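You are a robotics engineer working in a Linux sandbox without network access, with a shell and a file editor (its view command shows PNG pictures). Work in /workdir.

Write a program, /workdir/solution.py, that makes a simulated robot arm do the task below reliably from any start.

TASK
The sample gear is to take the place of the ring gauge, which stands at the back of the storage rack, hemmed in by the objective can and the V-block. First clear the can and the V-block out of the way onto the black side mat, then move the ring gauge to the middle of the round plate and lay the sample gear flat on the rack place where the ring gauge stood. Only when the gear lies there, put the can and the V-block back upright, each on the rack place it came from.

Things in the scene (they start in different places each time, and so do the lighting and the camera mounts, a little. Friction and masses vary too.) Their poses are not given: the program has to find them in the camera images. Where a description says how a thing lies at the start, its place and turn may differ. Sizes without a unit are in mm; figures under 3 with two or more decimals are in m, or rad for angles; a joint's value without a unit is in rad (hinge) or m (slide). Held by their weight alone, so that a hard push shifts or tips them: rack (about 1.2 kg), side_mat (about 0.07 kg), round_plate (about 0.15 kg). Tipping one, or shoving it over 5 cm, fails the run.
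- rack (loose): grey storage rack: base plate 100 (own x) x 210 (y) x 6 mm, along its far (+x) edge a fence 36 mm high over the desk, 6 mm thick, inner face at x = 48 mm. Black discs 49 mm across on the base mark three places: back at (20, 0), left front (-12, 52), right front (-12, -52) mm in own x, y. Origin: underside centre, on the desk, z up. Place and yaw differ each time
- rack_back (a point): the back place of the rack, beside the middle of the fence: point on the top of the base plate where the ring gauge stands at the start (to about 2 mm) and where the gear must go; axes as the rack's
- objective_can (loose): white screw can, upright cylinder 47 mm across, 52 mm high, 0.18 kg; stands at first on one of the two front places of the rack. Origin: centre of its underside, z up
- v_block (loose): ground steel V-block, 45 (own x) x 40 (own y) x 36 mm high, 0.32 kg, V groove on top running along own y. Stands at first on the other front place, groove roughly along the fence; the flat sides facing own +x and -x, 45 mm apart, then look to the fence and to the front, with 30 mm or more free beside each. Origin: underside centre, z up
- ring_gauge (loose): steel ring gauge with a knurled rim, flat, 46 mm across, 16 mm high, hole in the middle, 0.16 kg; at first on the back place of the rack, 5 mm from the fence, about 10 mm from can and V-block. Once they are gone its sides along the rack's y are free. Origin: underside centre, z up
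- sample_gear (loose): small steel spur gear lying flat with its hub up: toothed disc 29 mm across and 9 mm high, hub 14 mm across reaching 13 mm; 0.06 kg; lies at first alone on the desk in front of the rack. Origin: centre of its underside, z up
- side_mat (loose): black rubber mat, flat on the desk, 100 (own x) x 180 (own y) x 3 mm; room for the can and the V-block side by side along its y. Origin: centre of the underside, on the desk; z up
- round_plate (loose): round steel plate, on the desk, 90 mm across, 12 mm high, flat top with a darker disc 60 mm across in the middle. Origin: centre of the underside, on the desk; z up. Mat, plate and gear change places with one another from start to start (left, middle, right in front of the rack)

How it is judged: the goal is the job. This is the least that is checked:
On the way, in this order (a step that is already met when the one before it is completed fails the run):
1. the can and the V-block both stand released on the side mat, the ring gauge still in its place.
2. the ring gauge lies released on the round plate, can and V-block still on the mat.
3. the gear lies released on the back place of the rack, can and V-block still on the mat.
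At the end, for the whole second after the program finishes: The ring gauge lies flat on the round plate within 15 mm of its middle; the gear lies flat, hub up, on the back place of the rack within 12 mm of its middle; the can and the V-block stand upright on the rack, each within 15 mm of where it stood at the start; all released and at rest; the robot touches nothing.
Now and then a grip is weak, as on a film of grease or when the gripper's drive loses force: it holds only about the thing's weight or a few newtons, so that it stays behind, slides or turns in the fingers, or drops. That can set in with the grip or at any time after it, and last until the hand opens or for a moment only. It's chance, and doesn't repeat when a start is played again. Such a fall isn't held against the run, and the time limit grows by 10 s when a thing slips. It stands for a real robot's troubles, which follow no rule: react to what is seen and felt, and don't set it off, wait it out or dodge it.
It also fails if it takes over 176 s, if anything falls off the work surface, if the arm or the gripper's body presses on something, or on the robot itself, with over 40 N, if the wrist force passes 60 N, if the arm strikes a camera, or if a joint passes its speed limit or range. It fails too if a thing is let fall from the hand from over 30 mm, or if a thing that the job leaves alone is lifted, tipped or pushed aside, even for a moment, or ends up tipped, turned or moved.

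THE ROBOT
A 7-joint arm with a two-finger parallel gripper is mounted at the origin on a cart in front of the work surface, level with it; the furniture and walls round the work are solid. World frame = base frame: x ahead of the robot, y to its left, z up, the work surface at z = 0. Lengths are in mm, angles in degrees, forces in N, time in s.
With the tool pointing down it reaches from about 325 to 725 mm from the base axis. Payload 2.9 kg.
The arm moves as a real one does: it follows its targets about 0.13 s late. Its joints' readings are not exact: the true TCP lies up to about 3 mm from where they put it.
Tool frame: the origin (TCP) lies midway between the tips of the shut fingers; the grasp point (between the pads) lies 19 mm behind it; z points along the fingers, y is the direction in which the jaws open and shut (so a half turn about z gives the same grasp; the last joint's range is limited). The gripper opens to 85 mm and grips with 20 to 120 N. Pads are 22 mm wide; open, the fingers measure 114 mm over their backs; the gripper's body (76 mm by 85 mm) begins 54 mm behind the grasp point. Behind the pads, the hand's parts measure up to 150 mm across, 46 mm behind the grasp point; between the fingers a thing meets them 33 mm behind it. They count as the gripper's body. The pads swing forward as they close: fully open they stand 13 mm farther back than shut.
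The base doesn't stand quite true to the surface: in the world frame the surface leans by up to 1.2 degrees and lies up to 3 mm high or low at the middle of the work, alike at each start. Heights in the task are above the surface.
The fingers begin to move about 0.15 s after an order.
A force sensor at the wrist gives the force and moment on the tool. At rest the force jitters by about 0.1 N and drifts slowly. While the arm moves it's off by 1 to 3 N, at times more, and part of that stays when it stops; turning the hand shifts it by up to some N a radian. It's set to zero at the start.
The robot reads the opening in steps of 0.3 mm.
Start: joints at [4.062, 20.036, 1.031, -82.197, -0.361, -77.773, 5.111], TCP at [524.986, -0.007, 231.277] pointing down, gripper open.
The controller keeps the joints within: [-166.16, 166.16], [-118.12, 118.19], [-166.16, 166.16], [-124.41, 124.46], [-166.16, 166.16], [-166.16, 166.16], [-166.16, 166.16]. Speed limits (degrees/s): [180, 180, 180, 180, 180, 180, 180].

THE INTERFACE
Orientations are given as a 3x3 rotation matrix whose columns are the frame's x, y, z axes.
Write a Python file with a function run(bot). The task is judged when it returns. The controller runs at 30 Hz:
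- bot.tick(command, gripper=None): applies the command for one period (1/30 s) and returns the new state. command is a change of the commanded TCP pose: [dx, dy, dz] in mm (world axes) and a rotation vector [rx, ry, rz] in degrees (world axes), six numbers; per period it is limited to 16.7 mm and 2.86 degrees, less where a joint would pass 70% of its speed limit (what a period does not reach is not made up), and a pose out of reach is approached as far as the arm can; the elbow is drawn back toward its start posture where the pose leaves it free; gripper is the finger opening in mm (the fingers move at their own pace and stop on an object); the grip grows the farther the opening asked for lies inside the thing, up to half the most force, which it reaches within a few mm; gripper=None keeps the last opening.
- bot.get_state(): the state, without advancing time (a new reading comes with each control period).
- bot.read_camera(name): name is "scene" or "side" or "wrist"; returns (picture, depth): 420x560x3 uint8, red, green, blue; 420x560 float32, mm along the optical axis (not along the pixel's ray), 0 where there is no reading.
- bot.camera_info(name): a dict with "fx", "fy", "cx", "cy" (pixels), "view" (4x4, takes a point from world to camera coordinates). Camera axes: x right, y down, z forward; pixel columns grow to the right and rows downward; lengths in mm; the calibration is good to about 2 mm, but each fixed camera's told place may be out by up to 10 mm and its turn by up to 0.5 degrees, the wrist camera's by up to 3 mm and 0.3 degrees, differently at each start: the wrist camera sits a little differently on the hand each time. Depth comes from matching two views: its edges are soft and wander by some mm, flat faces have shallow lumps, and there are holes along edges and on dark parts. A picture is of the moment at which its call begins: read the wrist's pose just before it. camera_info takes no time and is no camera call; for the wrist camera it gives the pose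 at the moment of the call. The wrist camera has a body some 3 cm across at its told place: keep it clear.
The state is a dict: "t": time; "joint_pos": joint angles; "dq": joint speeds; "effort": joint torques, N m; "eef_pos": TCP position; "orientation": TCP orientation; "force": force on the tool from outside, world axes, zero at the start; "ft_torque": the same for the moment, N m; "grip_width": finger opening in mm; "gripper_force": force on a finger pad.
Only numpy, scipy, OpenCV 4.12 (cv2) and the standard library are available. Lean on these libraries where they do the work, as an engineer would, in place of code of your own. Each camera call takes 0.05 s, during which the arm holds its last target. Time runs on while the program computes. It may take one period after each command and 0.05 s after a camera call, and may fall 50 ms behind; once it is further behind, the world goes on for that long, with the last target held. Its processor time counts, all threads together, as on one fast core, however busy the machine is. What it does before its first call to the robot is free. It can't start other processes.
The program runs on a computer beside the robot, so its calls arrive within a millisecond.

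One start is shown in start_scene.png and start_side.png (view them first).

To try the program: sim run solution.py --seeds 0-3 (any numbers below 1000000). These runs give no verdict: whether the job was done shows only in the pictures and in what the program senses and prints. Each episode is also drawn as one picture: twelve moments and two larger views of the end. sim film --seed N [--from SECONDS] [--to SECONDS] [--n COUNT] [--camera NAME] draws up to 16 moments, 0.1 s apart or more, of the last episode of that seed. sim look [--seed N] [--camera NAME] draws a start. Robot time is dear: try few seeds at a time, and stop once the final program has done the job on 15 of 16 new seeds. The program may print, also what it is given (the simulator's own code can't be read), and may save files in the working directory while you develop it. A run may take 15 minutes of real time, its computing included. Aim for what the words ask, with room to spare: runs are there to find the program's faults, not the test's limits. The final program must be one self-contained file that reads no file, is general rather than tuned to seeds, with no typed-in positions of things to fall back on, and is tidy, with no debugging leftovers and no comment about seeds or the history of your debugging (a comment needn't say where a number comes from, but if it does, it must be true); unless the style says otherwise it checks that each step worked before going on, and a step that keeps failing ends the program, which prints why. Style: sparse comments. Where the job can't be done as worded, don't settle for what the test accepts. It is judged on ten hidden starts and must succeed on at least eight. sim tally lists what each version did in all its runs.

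```bash
cd /workdir; ls -la; sim --help; nproc; python3 -c "import sys;print(sys.version)"
```

View /workdir/start_scene.png

View /workdir/start_side.png

```text
total 760
drwxr-xr-x  3 agent agent   4096 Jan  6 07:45 .
drwxr-xr-x 23 root  root    4096 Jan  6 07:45 ..
drwxr-xr-x  2 agent agent   4096 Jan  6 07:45 pics
-rw-r--r--  1 agent agent 388193 Jan  1  1970 start_scene.png
-rw-r--r--  1 agent agent 375434 Jan  1  1970 start_side.png
usage: sim [-h] {run,look,film,tally} ...

positional arguments:
  {run,look,film,tally}

options:
  -h, --help            show this help message and exit
4
3.13.15 (main, Aug  5 2026, 12:25:43) [GCC 15.3.0]
```

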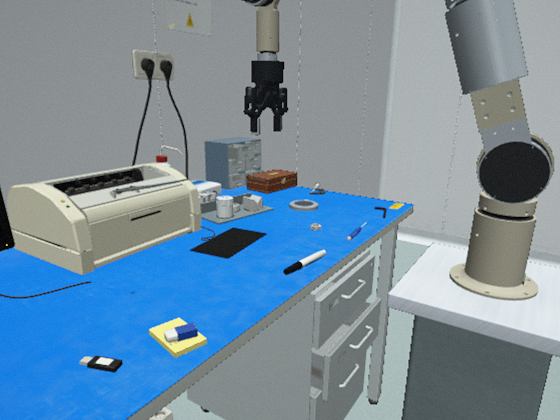

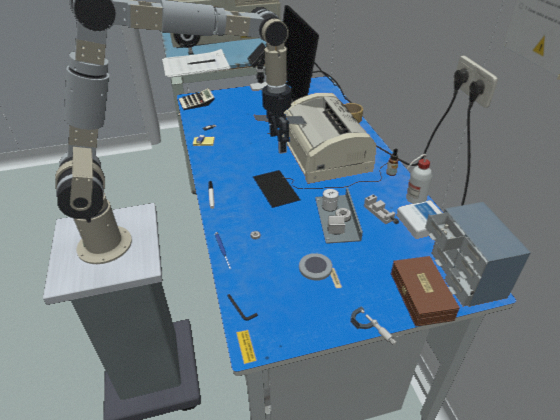

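```bash
cd /workdir; for c in run look film tally; do sim $c --help; done; python3 -c "import cv2,scipy,numpy;print(cv2.__version__,scipy.__version__,numpy.__version__)"; python3 -c "import matplotlib"; sim look --seed 1 --camera wrist; sim look --seed 2 --camera side; sim look --seed 3 --camera side; ls pics
```

```text
usage: sim run [-h] [--seeds SEEDS] [--film] program

positional arguments:
  program

options:
  -h, --help     show this help message and exit
  --seeds SEEDS
  --film
usage: sim look [-h] [--seed SEED] [--camera CAMERA]

options:
  -h, --help       show this help message and exit
  --seed SEED
  --camera CAMERA
usage: sim film [-h] [--seed SEED] [--from START] [--to STOP] [--n N]
                [--camera CAMERA]

options:
  -h, --help       show this help message and exit
  --seed SEED
  --from START
  --to STOP
  --n N
  --camera CAMERA
usage: sim tally [-h] [program]

positional arguments:
  program

options:
  -h, --help  show this help message and exit
4.12.0 1.16.1 2.3.5
picture: /workdir/pics/look_1.png
picture: /workdir/pics/look_2.png
picture: /workdir/pics/look_3.png
look_1.png
look_2.png
look_3.png
Traceback (most recent call last):
  File "<string>", line 1, in <module>
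    import matplotlib
ModuleNotFoundError: No module named 'matplotlib'
```

View /workdir/pics/look_1.png

View /workdir/pics/look_2.png

View /workdir/pics/look_3.png

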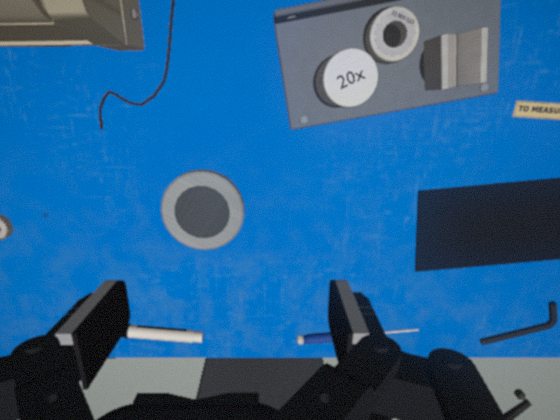

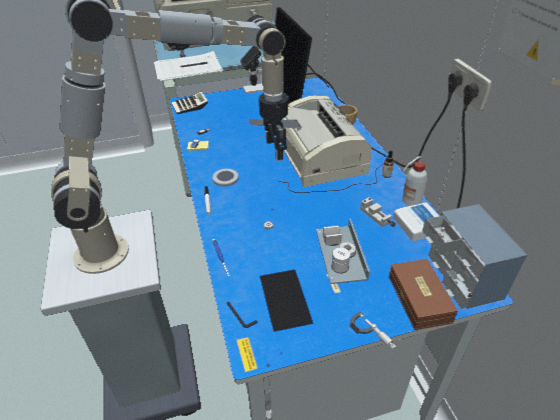

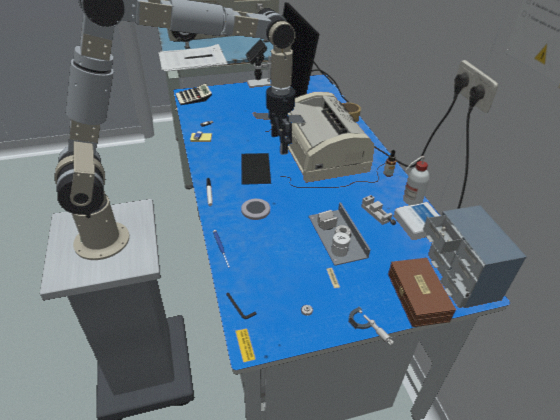

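```bash
cd /workdir; mkdir -p data; cat > probe0.py <<'E'
import numpy as np, pickle, time
def run(bot):
    np.set_printoptions(precision=3,suppress=True)
    s=bot.get_state(); print(s)
    out={}
    for n in ("wrist","scene","side"):
        i=bot.camera_info(n); print(n,i); print(np.linalg.inv(i['view']))
        out[n]=(bot.read_camera(n),i,s)
    pickle.dump(out,open('data/p0.pkl','wb'))
E
sim run probe0.py --seeds 1
```

```text
seed 1: ran (1.45 s)
  peaks (forces smoothed over 0.04 s; joint_speed as a share of its limit): {'wrist_N': 0.38, 'joint_speed': 0.0}
  printed:
    {'t': 0.0, 'joint_pos': array([  4.297,  20.324,   1.277, -82.206,  -0.07 , -77.675,   5.228]), 'dq': array([-0.659, -0.007, -0.242,  0.08 , -0.135,  0.042,  0.038]), 'effort': array([ -0.416, -23.453,  -1.294,  17.274,  -1.094,   0.015,   0.03 ]), 'eef_pos': array([525.503,   5.861, 228.172]), 'orientation': array([[ 1.   ,  0.005, -0.004],
           [ 0.005, -1.   ,  0.006],
           [-0.004, -0.006, -1.   ]]), 'force': array([0., 0., 0.]), 'ft_torque': array([ 0.005, -0.011,  0.003]), 'gripper_force': 0.0, 'grip_width': 85.26}
    wrist {'fx': 346.4217099003561, 'fy': 346.4217099003561, 'cx': 273.252595417849, 'cy': 211.22188303997495, 'view': array([[  0.005,  -1.   ,  -0.007, -11.285],
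           [ -0.949,  -0.007,   0.317, 455.966],
           [ -0.317,   0.005,  -0.949, 543.066],
           [  0.   ,   0.   ,   0.   ,   1.   ]])}
    [[  0.005  -0.949  -0.317 604.545]
     [ -1.     -0.007   0.005 -10.927]
     [ -0.007   0.317  -0.949 370.619]
     [  0.      0.      0.      1.   ]]
    scene {'fx': 416.92618309198997, 'fy': 416.92618309198997, 'cx': 278.8696582950302, 'cy': 216.06356152972285, 'view': array([[ -0.835,  -0.55 ,  -0.013, 435.719],
           [ -0.157,   0.261,  -0.953, 116.308],
           [  0.528,  -0.793,  -0.304, 769.901],
           [  0.   ,   0.   ,   0.   ,   1.   ]])}
    [[ -0.835  -0.157   0.528 -24.215]
     [ -0.55    0.261  -0.793 820.203]
     [ -0.013  -0.953  -0.304 350.439]
     [  0.      0.      0.      1.   ]]
    side {'fx': 445.9875102523224, 'fy': 445.9875102523224, 'cx': 278.73654271633023, 'cy': 210.5061145092742, 'view': array([[   0.962,   -0.274,   -0.015, -505.002],
           [  -0.195,   -0.645,   -0.738,   74.82 ],
           [   0.192,    0.713,   -0.674, 1282.334],
           [   0.   ,    0.   ,    0.   ,    1.   ]])}
    [[    0.962    -0.195     0.192   253.837]
     [   -0.274    -0.645     0.713 -1004.408]
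     [   -0.015    -0.738    -0.674   911.995]
     [    0.        0.        0.        1.   ]]
1 run
```

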